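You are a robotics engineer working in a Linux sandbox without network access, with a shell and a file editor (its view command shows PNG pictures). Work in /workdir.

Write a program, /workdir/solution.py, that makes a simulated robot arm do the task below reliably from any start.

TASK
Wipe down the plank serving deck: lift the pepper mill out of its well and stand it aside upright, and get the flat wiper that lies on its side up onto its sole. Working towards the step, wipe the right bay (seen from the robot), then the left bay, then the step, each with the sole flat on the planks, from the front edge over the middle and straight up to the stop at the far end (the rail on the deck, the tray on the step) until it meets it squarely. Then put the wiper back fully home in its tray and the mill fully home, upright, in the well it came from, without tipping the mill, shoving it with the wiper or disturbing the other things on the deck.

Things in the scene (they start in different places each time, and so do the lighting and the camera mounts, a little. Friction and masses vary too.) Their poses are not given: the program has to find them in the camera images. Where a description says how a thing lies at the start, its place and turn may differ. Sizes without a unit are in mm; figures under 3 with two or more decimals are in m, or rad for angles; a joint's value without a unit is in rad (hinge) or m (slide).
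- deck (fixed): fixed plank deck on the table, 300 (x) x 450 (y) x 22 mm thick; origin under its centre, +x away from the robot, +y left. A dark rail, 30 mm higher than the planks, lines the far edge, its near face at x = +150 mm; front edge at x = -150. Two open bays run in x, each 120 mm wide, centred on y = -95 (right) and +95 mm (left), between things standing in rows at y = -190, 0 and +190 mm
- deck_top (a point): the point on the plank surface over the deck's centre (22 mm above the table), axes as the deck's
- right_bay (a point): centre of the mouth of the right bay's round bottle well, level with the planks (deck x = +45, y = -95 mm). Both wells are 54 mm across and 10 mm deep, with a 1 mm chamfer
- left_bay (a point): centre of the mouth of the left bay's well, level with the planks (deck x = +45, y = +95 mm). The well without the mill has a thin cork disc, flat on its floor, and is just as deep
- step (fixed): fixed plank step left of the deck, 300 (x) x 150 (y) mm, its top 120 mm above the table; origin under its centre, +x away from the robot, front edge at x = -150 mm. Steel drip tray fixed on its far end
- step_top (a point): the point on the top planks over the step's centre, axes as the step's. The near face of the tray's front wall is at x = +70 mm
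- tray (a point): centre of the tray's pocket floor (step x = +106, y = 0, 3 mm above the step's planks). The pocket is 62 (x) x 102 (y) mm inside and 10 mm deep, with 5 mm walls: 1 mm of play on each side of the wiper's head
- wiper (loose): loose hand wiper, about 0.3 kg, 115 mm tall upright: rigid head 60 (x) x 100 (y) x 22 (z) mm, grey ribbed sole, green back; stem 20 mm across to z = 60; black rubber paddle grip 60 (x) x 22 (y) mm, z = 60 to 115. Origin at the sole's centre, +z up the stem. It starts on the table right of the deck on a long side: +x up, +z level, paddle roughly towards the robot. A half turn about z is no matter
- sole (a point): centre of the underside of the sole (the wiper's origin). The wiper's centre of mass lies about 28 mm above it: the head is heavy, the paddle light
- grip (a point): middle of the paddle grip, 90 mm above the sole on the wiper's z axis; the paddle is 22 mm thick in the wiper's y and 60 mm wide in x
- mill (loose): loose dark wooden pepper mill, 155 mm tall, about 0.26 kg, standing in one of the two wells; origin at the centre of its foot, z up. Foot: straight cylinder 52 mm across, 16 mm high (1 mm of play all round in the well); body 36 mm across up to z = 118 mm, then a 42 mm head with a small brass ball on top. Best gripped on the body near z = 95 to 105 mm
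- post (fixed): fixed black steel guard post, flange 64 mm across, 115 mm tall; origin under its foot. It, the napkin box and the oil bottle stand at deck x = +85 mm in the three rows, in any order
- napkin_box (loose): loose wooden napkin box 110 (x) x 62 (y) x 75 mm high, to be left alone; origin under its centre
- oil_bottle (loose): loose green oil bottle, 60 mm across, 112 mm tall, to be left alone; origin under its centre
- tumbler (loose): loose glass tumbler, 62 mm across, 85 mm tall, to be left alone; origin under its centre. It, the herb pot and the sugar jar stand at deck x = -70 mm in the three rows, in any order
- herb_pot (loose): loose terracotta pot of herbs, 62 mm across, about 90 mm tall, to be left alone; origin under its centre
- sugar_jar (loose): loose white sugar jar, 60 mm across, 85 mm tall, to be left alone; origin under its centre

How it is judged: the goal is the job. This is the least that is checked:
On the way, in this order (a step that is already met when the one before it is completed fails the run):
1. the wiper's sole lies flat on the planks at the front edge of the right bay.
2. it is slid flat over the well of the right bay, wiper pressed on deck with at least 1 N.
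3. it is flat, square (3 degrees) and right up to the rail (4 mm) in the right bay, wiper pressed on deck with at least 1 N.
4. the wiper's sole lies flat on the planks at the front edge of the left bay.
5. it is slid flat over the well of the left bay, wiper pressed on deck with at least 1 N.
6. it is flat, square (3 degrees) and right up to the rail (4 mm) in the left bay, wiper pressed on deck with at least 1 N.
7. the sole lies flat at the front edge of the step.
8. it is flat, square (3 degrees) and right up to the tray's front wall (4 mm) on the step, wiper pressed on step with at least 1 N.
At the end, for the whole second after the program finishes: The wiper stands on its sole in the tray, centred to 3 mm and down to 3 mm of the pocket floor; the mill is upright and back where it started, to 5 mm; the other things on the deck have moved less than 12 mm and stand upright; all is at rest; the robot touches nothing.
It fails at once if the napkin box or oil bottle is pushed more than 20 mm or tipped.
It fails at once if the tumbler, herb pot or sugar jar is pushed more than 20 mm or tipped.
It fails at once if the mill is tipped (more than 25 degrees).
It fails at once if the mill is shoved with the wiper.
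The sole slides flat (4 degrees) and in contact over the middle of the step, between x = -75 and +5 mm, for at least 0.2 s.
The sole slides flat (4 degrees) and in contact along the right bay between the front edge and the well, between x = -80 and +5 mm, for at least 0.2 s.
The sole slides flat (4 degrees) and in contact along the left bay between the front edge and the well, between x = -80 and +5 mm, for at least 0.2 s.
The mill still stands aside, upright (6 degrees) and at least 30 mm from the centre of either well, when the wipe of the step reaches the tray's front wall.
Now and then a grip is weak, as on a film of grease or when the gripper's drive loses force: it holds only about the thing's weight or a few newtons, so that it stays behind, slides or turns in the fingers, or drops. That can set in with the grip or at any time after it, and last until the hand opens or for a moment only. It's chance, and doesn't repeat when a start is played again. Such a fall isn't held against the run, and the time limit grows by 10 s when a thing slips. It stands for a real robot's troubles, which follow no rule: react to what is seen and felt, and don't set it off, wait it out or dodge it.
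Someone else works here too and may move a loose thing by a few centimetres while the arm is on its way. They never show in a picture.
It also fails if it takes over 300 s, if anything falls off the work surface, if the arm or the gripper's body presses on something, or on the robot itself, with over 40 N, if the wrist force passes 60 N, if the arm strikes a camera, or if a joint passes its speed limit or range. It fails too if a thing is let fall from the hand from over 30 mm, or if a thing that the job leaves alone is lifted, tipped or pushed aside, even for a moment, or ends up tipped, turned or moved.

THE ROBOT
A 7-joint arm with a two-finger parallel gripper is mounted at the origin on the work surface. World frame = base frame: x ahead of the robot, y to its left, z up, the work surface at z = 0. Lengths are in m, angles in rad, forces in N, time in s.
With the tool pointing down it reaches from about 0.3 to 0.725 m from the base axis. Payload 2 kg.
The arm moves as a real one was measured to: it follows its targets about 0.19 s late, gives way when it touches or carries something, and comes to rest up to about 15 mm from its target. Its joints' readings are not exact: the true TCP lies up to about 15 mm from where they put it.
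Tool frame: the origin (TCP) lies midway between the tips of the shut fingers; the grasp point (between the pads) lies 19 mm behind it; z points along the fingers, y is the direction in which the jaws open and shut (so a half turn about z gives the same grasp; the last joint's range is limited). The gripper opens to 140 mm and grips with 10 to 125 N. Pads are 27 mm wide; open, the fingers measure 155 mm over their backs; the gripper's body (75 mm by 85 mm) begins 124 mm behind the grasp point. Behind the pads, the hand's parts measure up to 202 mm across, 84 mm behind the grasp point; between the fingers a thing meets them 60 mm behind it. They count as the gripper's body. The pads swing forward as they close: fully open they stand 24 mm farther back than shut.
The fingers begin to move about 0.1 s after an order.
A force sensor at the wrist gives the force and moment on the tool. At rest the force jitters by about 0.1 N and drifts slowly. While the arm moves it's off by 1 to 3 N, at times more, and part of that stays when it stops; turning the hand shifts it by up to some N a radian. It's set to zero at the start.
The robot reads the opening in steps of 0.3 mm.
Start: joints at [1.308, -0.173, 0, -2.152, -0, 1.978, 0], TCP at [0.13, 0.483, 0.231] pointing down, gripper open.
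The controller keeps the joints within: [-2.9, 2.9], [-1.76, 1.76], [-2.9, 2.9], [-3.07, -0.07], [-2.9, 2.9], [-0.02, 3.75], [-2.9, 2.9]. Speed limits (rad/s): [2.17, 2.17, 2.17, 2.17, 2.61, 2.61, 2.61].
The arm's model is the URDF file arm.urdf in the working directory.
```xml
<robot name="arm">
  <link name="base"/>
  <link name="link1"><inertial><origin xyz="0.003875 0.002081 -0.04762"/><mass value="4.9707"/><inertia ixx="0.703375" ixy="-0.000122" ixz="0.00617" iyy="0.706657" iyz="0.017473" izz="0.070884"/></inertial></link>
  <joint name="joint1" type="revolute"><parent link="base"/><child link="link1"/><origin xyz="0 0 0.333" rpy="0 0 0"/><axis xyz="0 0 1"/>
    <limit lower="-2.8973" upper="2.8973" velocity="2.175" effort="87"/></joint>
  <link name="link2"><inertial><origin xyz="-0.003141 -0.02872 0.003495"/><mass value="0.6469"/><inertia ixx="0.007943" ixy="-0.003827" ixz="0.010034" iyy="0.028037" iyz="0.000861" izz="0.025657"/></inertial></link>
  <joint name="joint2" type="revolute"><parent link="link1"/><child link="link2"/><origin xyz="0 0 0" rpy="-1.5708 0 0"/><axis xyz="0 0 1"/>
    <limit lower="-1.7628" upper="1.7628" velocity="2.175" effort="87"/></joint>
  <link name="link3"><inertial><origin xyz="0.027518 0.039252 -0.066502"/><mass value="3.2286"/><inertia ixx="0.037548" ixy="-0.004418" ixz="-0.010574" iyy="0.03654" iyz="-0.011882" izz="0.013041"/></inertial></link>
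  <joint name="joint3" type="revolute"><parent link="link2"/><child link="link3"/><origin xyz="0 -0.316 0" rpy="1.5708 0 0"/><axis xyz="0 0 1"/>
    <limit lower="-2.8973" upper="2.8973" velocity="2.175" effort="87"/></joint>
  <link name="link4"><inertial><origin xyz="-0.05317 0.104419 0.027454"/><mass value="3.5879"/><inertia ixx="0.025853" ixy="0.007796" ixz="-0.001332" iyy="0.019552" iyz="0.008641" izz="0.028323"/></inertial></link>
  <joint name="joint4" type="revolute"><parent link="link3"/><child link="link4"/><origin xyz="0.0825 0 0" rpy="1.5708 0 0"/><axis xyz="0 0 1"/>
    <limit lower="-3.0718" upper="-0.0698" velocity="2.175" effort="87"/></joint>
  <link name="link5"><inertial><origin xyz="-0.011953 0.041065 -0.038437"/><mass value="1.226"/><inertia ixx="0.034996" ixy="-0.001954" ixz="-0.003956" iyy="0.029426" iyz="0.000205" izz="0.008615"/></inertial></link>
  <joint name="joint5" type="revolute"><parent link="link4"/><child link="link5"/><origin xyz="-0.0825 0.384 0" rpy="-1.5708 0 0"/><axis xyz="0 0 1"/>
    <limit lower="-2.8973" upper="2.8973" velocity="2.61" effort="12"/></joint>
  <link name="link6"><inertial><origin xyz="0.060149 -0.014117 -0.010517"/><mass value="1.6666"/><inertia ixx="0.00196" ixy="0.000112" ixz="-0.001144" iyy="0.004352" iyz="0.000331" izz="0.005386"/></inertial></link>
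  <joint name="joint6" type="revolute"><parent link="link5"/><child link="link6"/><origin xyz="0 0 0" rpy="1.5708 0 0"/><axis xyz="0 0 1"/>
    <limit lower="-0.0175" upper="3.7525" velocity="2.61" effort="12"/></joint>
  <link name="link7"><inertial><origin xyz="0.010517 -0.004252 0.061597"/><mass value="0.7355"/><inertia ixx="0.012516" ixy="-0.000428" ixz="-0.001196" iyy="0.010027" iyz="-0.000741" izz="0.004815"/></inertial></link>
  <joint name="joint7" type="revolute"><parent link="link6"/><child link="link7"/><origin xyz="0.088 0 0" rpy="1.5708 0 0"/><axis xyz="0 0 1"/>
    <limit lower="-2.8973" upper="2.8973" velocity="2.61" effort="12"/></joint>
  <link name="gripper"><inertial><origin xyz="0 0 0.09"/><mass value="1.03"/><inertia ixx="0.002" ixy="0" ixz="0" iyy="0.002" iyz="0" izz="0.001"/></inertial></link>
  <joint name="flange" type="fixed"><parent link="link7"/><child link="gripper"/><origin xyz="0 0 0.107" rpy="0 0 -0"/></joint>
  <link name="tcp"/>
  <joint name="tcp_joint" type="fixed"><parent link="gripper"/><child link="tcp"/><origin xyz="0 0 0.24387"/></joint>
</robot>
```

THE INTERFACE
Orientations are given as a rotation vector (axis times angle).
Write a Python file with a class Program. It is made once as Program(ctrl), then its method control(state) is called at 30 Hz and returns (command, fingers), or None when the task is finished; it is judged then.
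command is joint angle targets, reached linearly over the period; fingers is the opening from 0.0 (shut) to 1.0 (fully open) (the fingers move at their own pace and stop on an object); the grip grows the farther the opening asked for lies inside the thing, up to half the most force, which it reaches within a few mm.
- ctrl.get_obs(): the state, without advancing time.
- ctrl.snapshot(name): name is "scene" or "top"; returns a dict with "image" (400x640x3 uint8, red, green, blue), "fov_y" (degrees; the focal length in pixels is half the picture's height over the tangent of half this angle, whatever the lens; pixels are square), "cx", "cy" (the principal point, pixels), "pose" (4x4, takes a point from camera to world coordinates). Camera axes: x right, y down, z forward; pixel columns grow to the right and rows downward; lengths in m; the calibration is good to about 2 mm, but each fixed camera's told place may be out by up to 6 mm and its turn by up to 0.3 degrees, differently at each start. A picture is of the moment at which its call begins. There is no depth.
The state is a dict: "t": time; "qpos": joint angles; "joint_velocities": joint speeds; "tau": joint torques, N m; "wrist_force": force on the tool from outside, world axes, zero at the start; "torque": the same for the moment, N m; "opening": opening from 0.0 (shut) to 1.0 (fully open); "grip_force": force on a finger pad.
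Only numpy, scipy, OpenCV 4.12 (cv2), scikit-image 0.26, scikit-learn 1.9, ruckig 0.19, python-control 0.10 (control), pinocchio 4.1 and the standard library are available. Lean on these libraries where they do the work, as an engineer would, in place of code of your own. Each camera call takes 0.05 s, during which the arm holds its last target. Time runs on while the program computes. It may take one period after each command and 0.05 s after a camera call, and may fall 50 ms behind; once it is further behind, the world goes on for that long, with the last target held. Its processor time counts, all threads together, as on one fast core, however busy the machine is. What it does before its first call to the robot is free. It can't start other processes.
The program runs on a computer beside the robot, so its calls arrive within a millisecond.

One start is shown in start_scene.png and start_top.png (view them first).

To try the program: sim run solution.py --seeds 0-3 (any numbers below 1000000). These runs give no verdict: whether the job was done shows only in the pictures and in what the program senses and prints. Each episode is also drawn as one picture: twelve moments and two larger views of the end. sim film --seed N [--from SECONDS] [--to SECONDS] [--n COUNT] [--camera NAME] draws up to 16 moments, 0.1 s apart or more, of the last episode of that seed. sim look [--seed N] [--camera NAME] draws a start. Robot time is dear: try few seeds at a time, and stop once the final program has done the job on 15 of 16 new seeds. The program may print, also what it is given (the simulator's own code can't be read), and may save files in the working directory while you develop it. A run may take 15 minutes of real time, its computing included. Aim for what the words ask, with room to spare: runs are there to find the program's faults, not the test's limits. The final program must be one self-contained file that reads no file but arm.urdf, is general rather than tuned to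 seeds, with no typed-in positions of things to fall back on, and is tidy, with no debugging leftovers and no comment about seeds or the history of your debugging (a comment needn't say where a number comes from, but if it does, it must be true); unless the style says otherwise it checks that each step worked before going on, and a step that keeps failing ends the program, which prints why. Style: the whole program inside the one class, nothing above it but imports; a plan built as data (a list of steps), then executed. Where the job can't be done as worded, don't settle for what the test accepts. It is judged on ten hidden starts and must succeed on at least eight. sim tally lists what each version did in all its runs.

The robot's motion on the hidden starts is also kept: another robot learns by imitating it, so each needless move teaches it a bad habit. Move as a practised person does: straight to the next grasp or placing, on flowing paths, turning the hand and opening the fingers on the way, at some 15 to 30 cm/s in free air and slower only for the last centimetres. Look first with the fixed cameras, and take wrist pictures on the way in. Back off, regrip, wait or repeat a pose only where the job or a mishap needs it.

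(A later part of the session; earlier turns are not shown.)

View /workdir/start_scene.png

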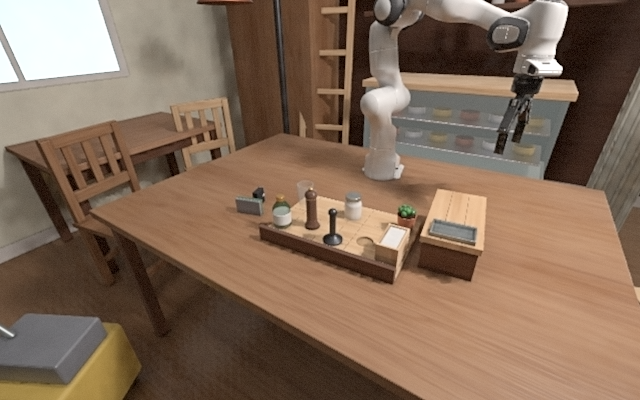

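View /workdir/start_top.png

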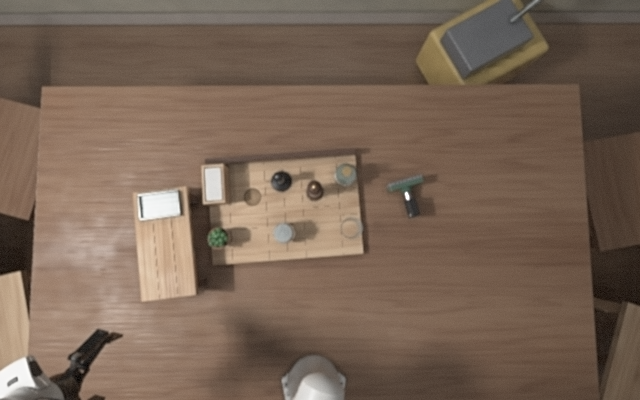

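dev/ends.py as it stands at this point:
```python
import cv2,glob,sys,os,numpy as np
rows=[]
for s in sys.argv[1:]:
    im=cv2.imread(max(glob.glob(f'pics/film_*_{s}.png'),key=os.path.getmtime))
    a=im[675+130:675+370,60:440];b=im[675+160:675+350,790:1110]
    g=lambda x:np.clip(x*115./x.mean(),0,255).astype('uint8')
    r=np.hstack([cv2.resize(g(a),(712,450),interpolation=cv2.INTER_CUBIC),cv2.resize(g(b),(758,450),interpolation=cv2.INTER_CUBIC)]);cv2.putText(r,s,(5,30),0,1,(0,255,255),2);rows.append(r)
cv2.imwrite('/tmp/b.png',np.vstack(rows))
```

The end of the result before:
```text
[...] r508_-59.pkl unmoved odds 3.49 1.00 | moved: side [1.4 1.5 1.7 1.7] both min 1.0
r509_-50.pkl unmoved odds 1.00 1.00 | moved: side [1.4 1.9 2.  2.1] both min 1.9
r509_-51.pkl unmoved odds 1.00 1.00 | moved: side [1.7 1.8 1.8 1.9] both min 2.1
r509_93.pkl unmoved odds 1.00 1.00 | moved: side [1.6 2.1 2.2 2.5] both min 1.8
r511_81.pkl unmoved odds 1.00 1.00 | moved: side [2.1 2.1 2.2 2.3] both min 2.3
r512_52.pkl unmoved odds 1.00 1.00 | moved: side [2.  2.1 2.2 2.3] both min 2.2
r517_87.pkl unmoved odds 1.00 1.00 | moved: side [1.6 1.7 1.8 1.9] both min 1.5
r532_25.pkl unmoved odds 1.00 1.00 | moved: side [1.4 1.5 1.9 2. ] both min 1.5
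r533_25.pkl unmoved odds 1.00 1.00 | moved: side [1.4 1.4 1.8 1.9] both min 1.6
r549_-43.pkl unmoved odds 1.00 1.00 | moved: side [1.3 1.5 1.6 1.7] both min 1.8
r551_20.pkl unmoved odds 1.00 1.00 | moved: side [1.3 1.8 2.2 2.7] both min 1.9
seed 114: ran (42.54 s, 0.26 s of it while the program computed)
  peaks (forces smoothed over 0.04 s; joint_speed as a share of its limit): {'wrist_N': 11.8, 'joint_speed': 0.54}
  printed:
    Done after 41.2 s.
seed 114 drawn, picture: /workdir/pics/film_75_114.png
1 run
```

```bash
cd /workdir && grep -n "#" solution.py | grep -v -- "-----" ; grep -n -i "seed\|debug\|dbg\|open(" solution.py; sed -n 1,12p solution.py; md5sum solution.py; sim run solution.py --seeds 200-205; sim tally | tail -1
```

```text
22:    # Sizes (m) and weights (N) of the things and the gripper.
32:    # The strokes: fixture, y of the lane, height of the planks, x of the stop.
37:    # Margins (m): opening beyond a thing, closing inside it, grasp point above what the hand passes.
40:    # Speeds (m/s, rad/s) and forces (N).
45:    # A model of how the arm answers its targets, fitted to logged motion.
55:    # The route is sampled every TICK and smoothed over BLEND (s).
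58:    # The estimate: errors of each camera and of the joints, then planar corrections to poses.
63:    # The picture channel each thing stands out in, and the least score that counts as seeing it.
83:        # What is known of the scene.
94:        # The grip: opening asked for, thing held, its pose in the hand, and what was felt on gripping.
98:        # The route and the servo.
417:            # From the side other dark shapes can pass for the mill, so the view from above has its say too.
426:        # The arm knows where it stood the mill better than the cameras do.
456:        # The pads centre and square the thing; its place along them stays as it was seen.
556:                # The wiper may be let go of on the rim; the mill could topple there.
573:        # From here on even a failing grip can guide it in.
675:        # Once the wiper is swinging up, the best place for it is still the one it is heading for.
775:        # Position feedback, except along the axes that press.
782:        # Force feedback along the axes that press; across them, the drag is made up for.
1030:        # Only the thing's own pose is refined here: the rest of the estimate is pinned, then restored.
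from collections import deque
from itertools import product, repeat

import cv2
import numpy as np
import pinocchio as pin


class Program:
    """Wipes the serving deck and the step, then puts the wiper and the mill back.

    The plan is a list of steps. Each step is a generator that queues waypoints and
39bf0362ee6613b5d25a5a95ee91e67e  solution.py
seed 200: ran (42.7 s, 0.27 s of it while the program computed)
  peaks (forces smoothed over 0.04 s; joint_speed as a share of its limit): {'wrist_N': 11.68, 'joint_speed': 0.55}
  printed:
    Done after 41.4 s.
seed 201: ran (41.29 s, 0.26 s of it while the program computed)
  peaks (forces smoothed over 0.04 s; joint_speed as a share of its limit): {'wrist_N': 11.67, 'joint_speed': 0.54}
  printed:
    Done after 40.0 s.
seed 202: ran (41.56 s, 0.28 s of it while the program computed)
  peaks (forces smoothed over 0.04 s; joint_speed as a share of its limit): {'wrist_N': 11.35, 'joint_speed': 0.54}
  printed:
    Done after 40.3 s.
seed 203: ran (43.08 s, 0.28 s of it while the program computed)
  peaks (forces smoothed over 0.04 s; joint_speed as a share of its limit): {'wrist_N': 12.09, 'joint_speed': 0.55}
  printed:
    Done after 41.8 s.
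seed 204: ran (41.97 s, 0.27 s of it while the program computed)
  peaks (forces smoothed over 0.04 s; joint_speed as a share of its limit): {'wrist_N': 12.18, 'joint_speed': 0.54}
  printed:
    Done after 40.7 s.
seed 205: ran (42.08 s, 0.26 s of it while the program computed)
  peaks (forces smoothed over 0.04 s; joint_speed as a share of its limit): {'wrist_N': 13.22, 'joint_speed': 0.54}
  printed:
    Done after 40.8 s.
seed 200 drawn, picture: /workdir/pics/film_81_200.png
seed 201 drawn, picture: /workdir/pics/film_81_201.png
seed 202 drawn, picture: /workdir/pics/film_81_202.png
seed 203 drawn, picture: /workdir/pics/film_81_203.png
seed 204 drawn, picture: /workdir/pics/film_81_204.png
seed 205 drawn, picture: /workdir/pics/film_81_205.png
6 run
version 20, solution.py as it stands: 7 runs, on seeds 114,200-205; peak wrist force 13 N, highest fall 0 mm, largest shift of a thing to be left alone 1 mm
```

```bash
cd /workdir && sim run solution.py --seeds 206-210 | grep -v drawn; sim tally | tail -1
```

```text
seed 206: ran (51.27 s, 0.73 s of it while the program computed)
  peaks (forces smoothed over 0.04 s; joint_speed as a share of its limit): {'wrist_N': 12.35, 'joint_speed': 0.62}
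  printed:
    10.7 s, trying to get the wiper onto its sole: the grip on the wiper is failing.
    Done after 50.0 s.
seed 207: ran (41.62 s, 0.27 s of it while the program computed)
  peaks (forces smoothed over 0.04 s; joint_speed as a share of its limit): {'wrist_N': 10.53, 'joint_speed': 0.54}
  printed:
    Done after 40.3 s.
seed 208: ran (42.97 s, 0.28 s of it while the program computed)
  peaks (forces smoothed over 0.04 s; joint_speed as a share of its limit): {'wrist_N': 14.86, 'joint_speed': 0.55}
  printed:
    Done after 41.7 s.
seed 209: ran (56.34 s, 1.16 s of it while the program computed)
  peaks (forces smoothed over 0.04 s; joint_speed as a share of its limit): {'wrist_N': 14.68, 'joint_speed': 0.54}
  printed:
    16.1 s, trying to wipe the right bay: the grip on the wiper is failing.
    26.4 s, trying to wipe the left bay: the grip on the wiper is failing.
    Done after 55.0 s.
seed 210: ran (42.29 s, 0.26 s of it while the program computed)
  peaks (forces smoothed over 0.04 s; joint_speed as a share of its limit): {'wrist_N': 11.3, 'joint_speed': 0.58}
  printed:
    Done after 41.0 s.
5 run
version 20, solution.py as it stands: 12 runs, on seeds 114,200-210; peak wrist force 15 N, highest fall 0 mm, largest shift of a thing to be left alone 1 mm
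```

```bash
cd /workdir && sim run solution.py --seeds 211-215 | grep -v drawn; sim tally; md5sum solution.py; for k in 0 1 2 3; do python dev/ends.py $(seq $((200+4*k)) $((203+4*k))); cp /tmp/b.png /tmp/e$k.png; done
```

View /tmp/e0.png

View /tmp/e1.png

View /tmp/e2.png

View /tmp/e3.png

```text
seed 211: ran (42.74 s, 0.26 s of it while the program computed)
  peaks (forces smoothed over 0.04 s; joint_speed as a share of its limit): {'wrist_N': 10.9, 'joint_speed': 0.54}
  printed:
    Done after 41.4 s.
seed 212: ran (41.03 s, 0.28 s of it while the program computed)
  peaks (forces smoothed over 0.04 s; joint_speed as a share of its limit): {'wrist_N': 11.74, 'joint_speed': 0.54}
  printed:
    Done after 39.7 s.
seed 213: ran (49.45 s, 0.72 s of it while the program computed)
  peaks (forces smoothed over 0.04 s; joint_speed as a share of its limit): {'wrist_N': 14.47, 'joint_speed': 0.6}
  printed:
    15.9 s, trying to wipe the right bay: the grip on the wiper is failing.
    Done after 48.1 s.
seed 214: ran (42.6 s, 0.27 s of it while the program computed)
  peaks (forces smoothed over 0.04 s; joint_speed as a share of its limit): {'wrist_N': 10.59, 'joint_speed': 0.54}
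  printed:
    Done after 41.3 s.
seed 215: ran (41.35 s, 0.27 s of it while the program computed)
  peaks (forces smoothed over 0.04 s; joint_speed as a share of its limit): {'wrist_N': 12.86, 'joint_speed': 0.55}
  printed:
    Done after 40.0 s.
5 run
versions 1-8: 45 runs
version 9, dev/devrun.py: 2 runs, on seeds 16-17; peak wrist force 5 N, highest fall 2 mm, largest shift of a thing to be left alone 204 mm
version 10, dev/devrun.py: 1 runs, on seeds 17; peak wrist force 8 N, highest fall 1 mm, largest shift of a thing to be left alone 203 mm
version 11, dev/devrun.py: 2 runs, on seeds 17-18; peak wrist force 8 N, highest fall 0 mm, largest shift of a thing to be left alone 62 mm
version 12, dev/devrun.py: 2 runs, on seeds 18-19; peak wrist force 9 N, highest fall 0 mm, largest shift of a thing to be left alone 1 mm
version 13, dev/devrun.py: 1 runs, on seeds 20; peak wrist force 9 N, highest fall 0 mm, largest shift of a thing to be left alone 1 mm
version 14, dev/devrun.py: 1 runs, on seeds 21; peak wrist force 25 N, highest fall 0 mm, largest shift of a thing to be left alone 174 mm
version 15, solution.py: 16 runs, on seeds 100-115; peak wrist force 11 N, highest fall 0 mm, largest shift of a thing to be left alone 174 mm
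version 16, dev/devrun.py: 1 runs, on seeds 8; peak wrist force 8 N, highest fall 0 mm, largest shift of a thing to be left alone 0 mm
version 17, dev/devrun.py: 1 runs, on seeds 8; peak wrist force 10 N, highest fall 0 mm, largest shift of a thing to be left alone 0 mm
version 18, dev/devrun.py: 1 runs, on seeds 114; peak wrist force 5 N, highest fall 0 mm, largest shift of a thing to be left alone 174 mm
version 19, dev/devrun.py: 1 runs, on seeds 8; peak wrist force 11 N, highest fall 0 mm, largest shift of a thing to be left alone 0 mm
version 20, solution.py as it stands: 17 runs, on seeds 114,200-215; peak wrist force 15 N, highest fall 0 mm, largest shift of a thing to be left alone 1 mm
39bf0362ee6613b5d25a5a95ee91e67e  solution.py
```

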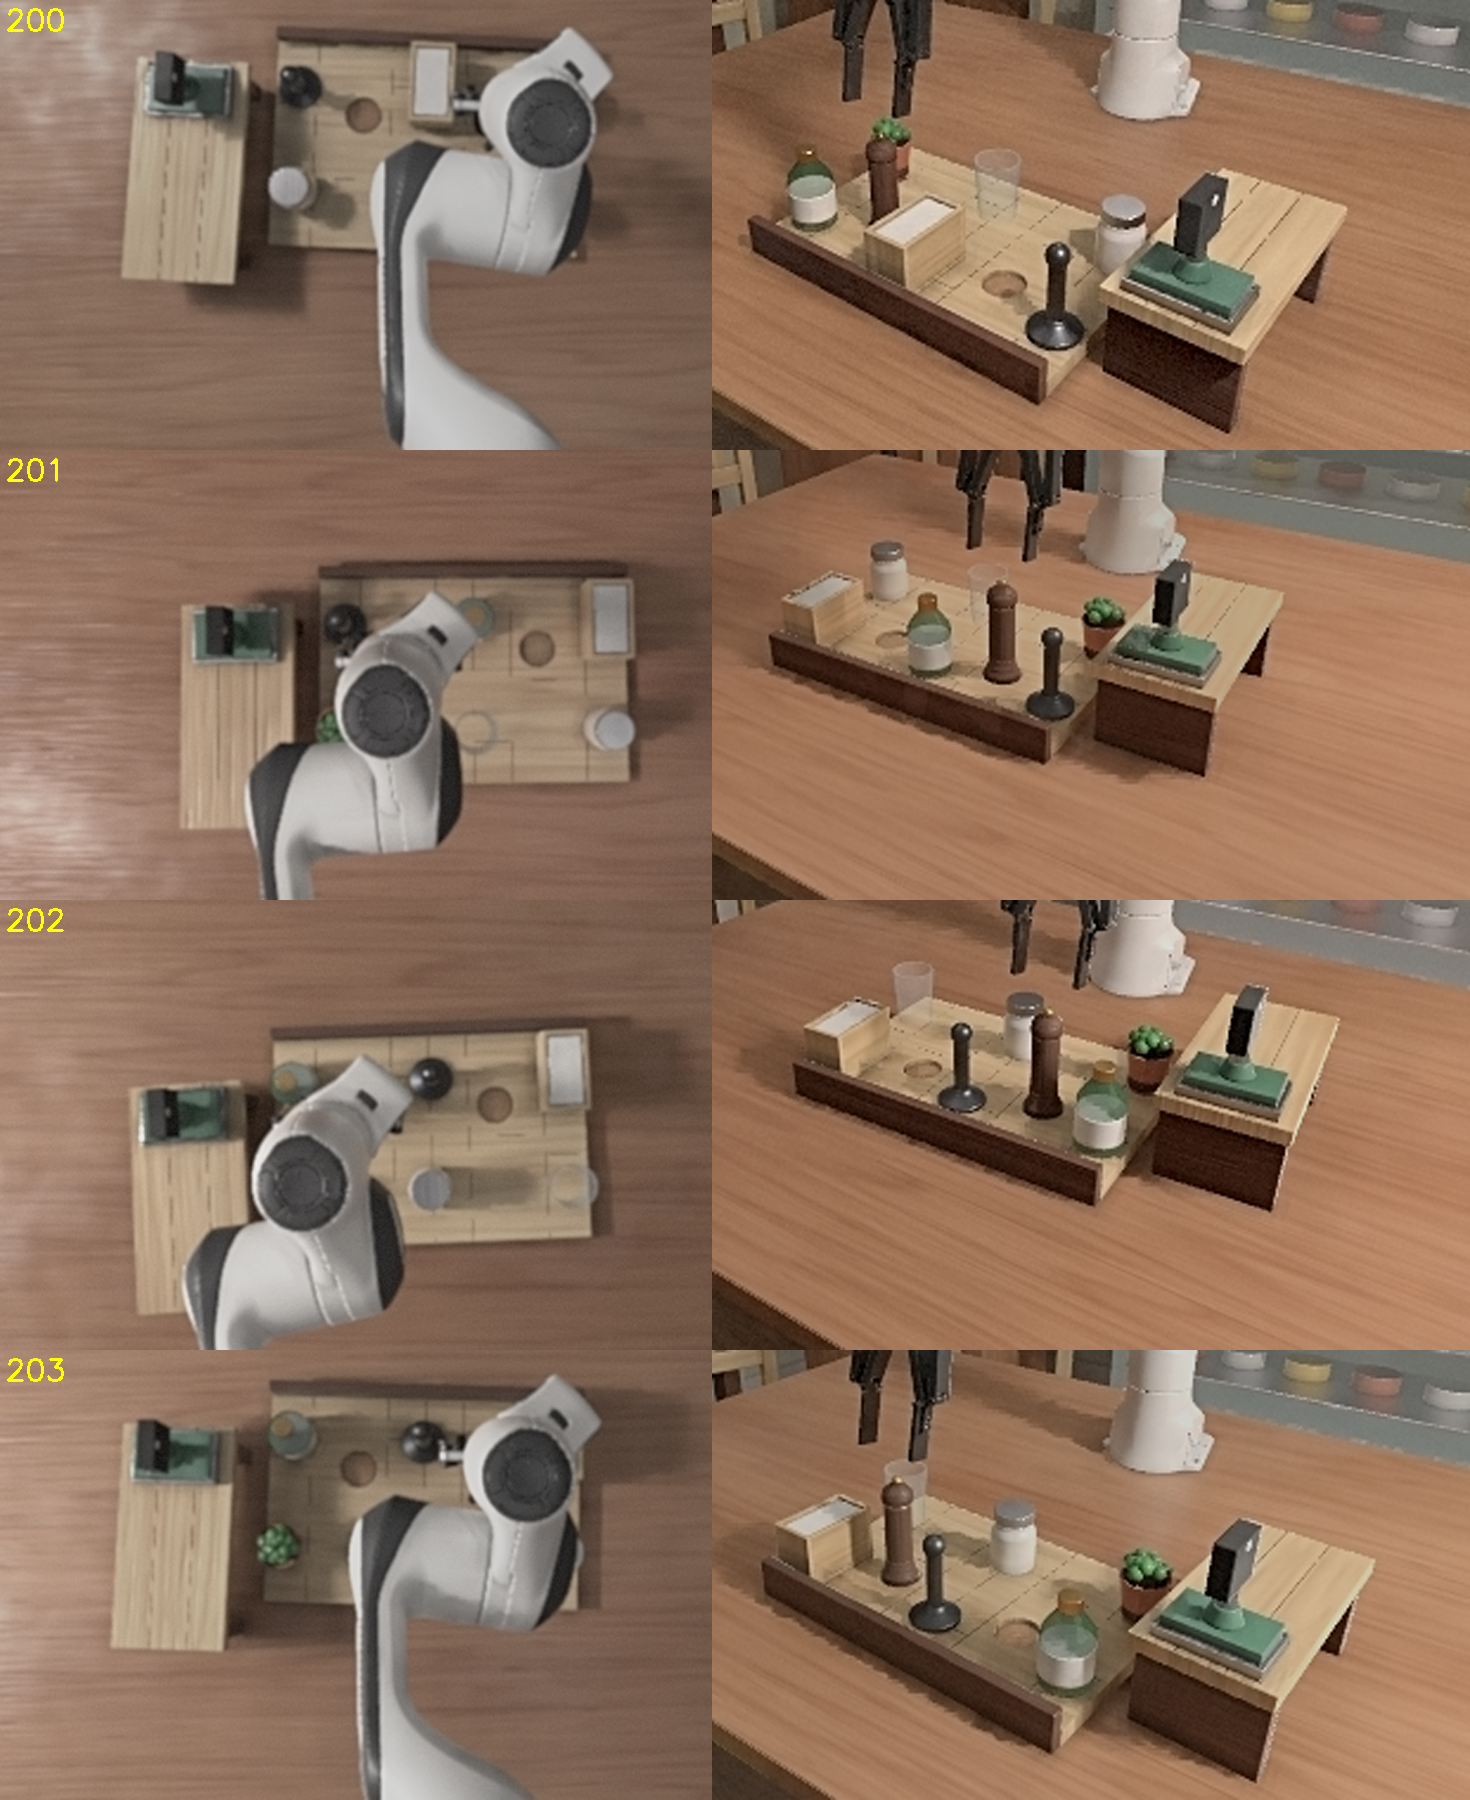

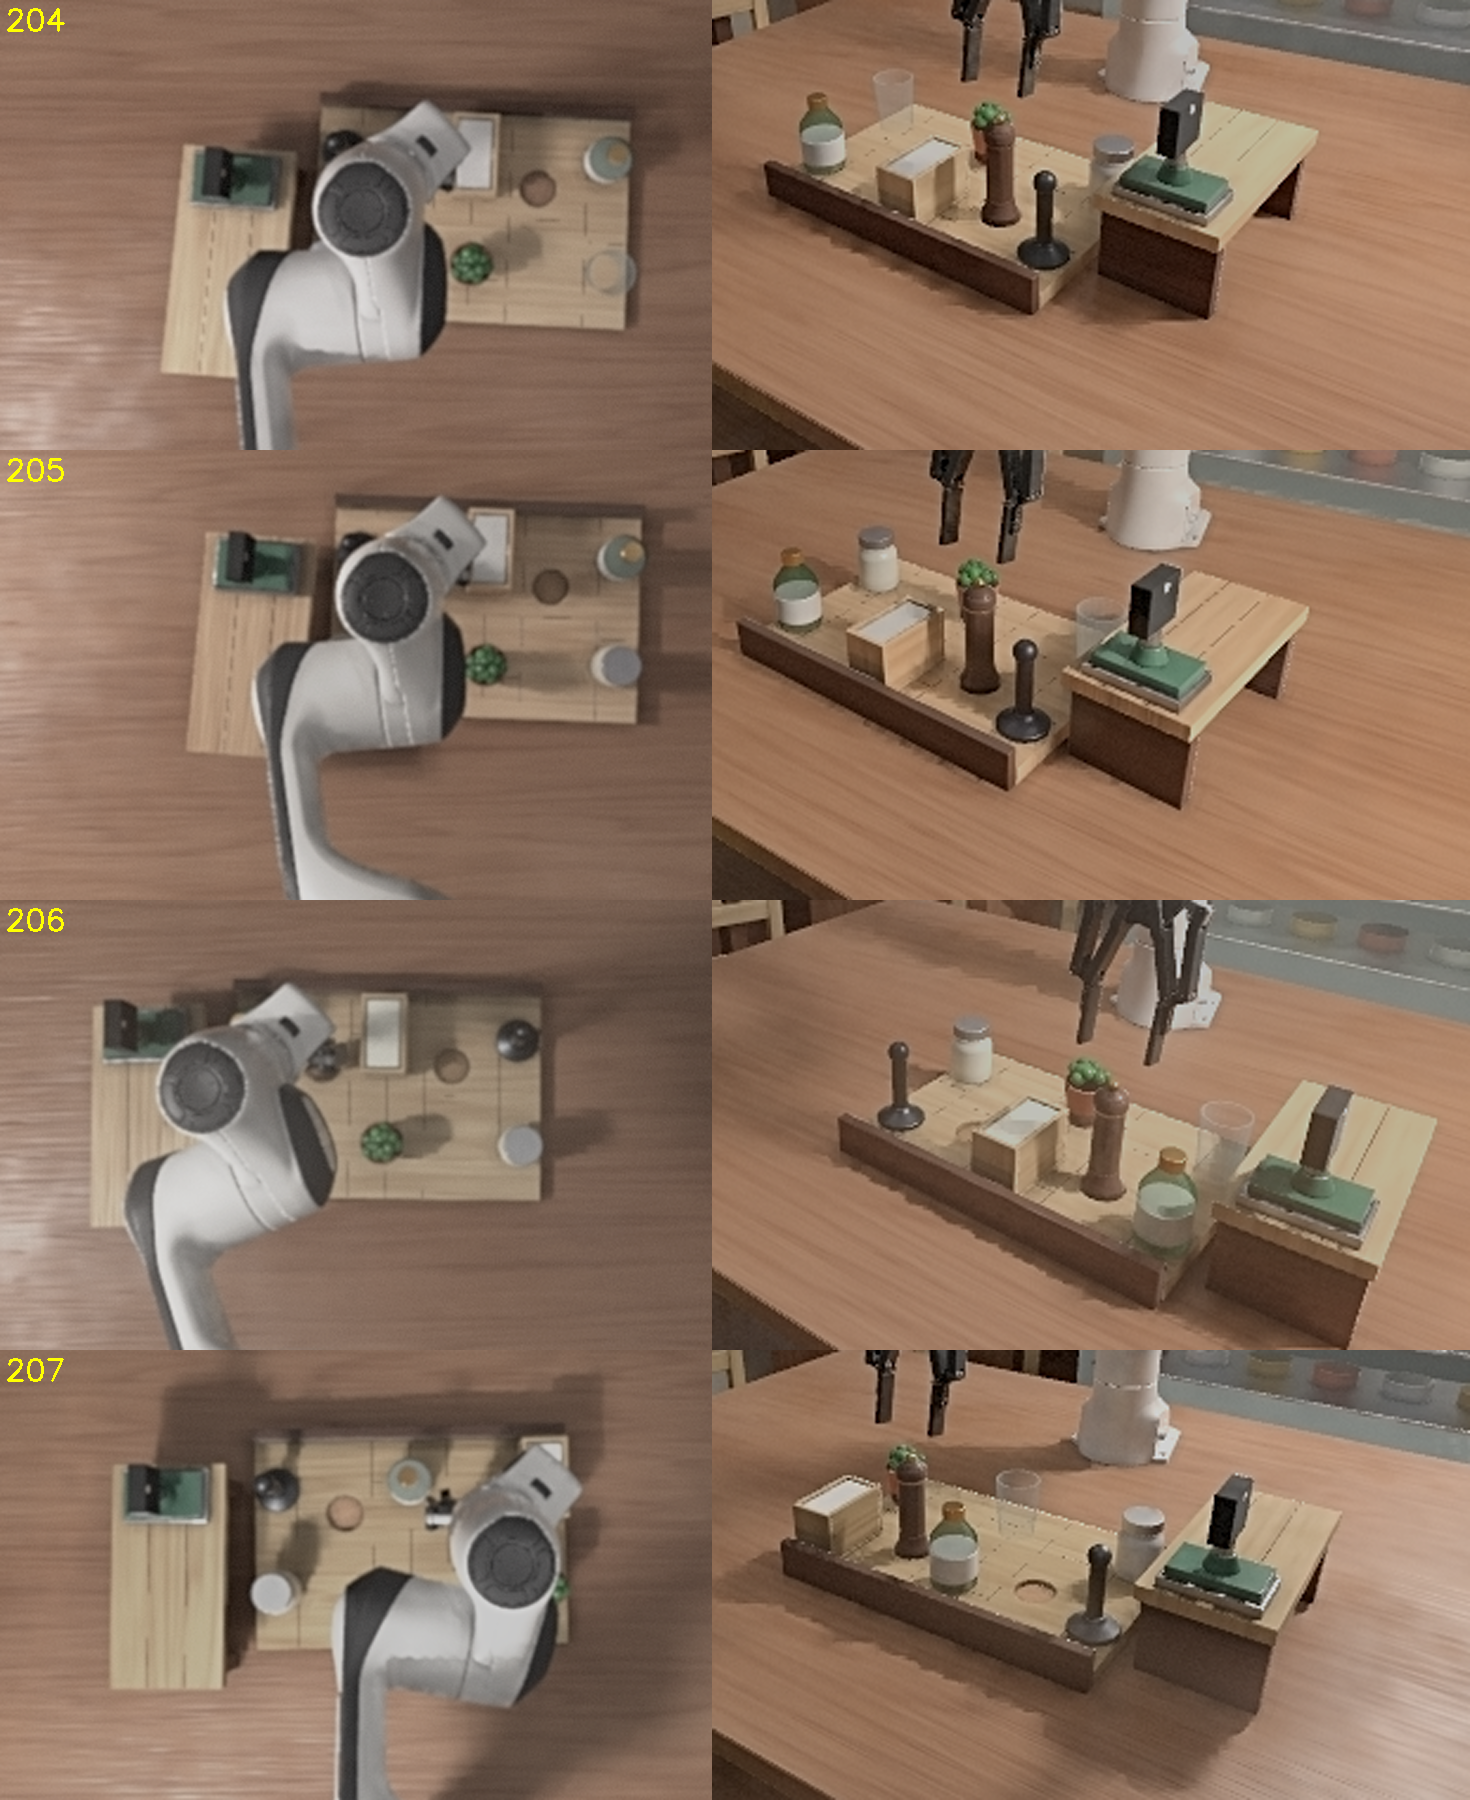

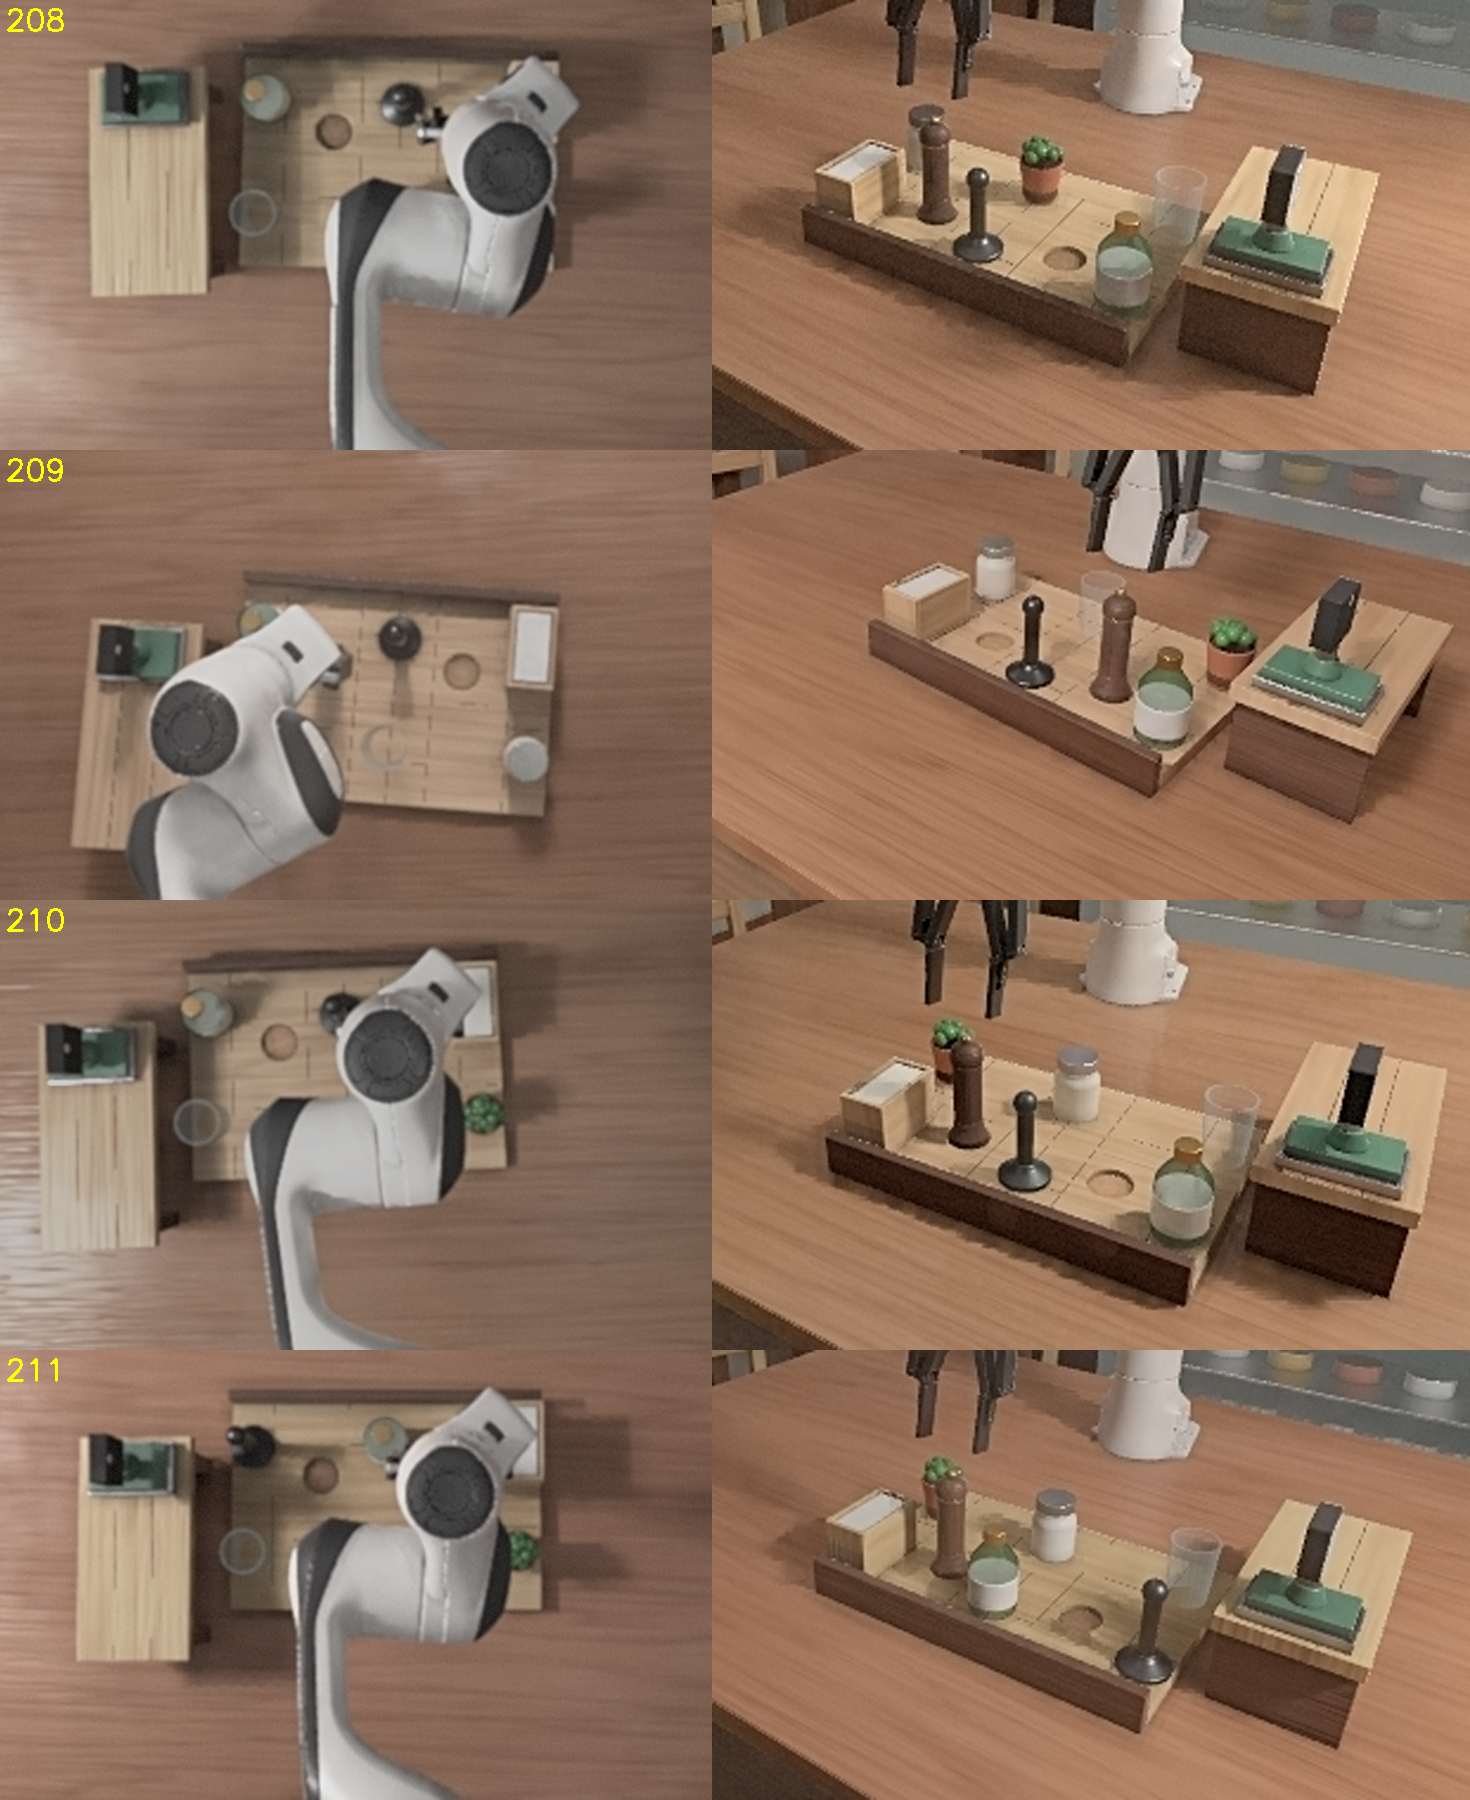

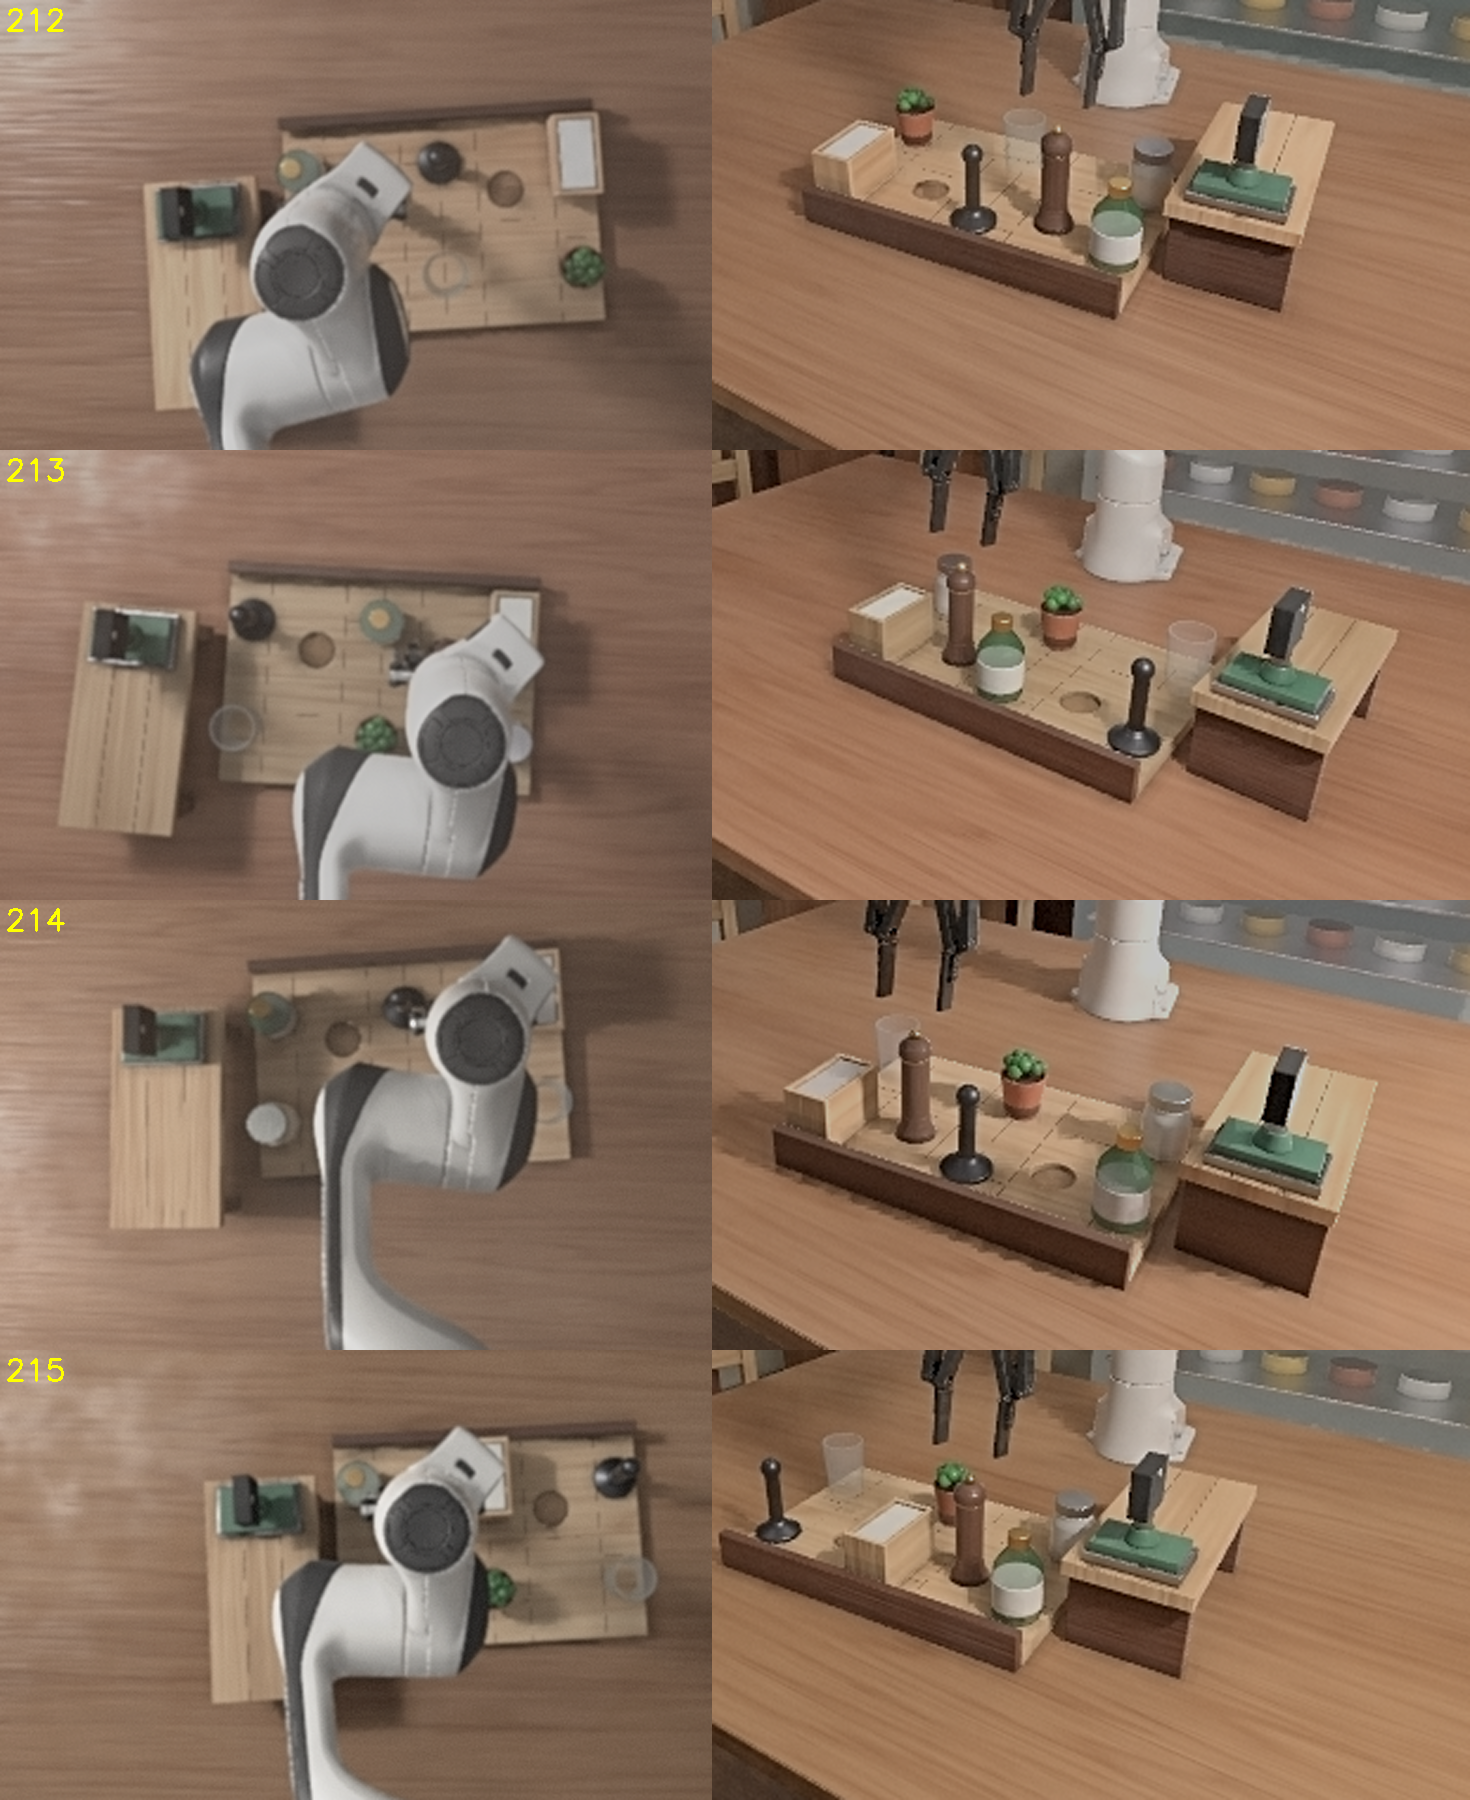

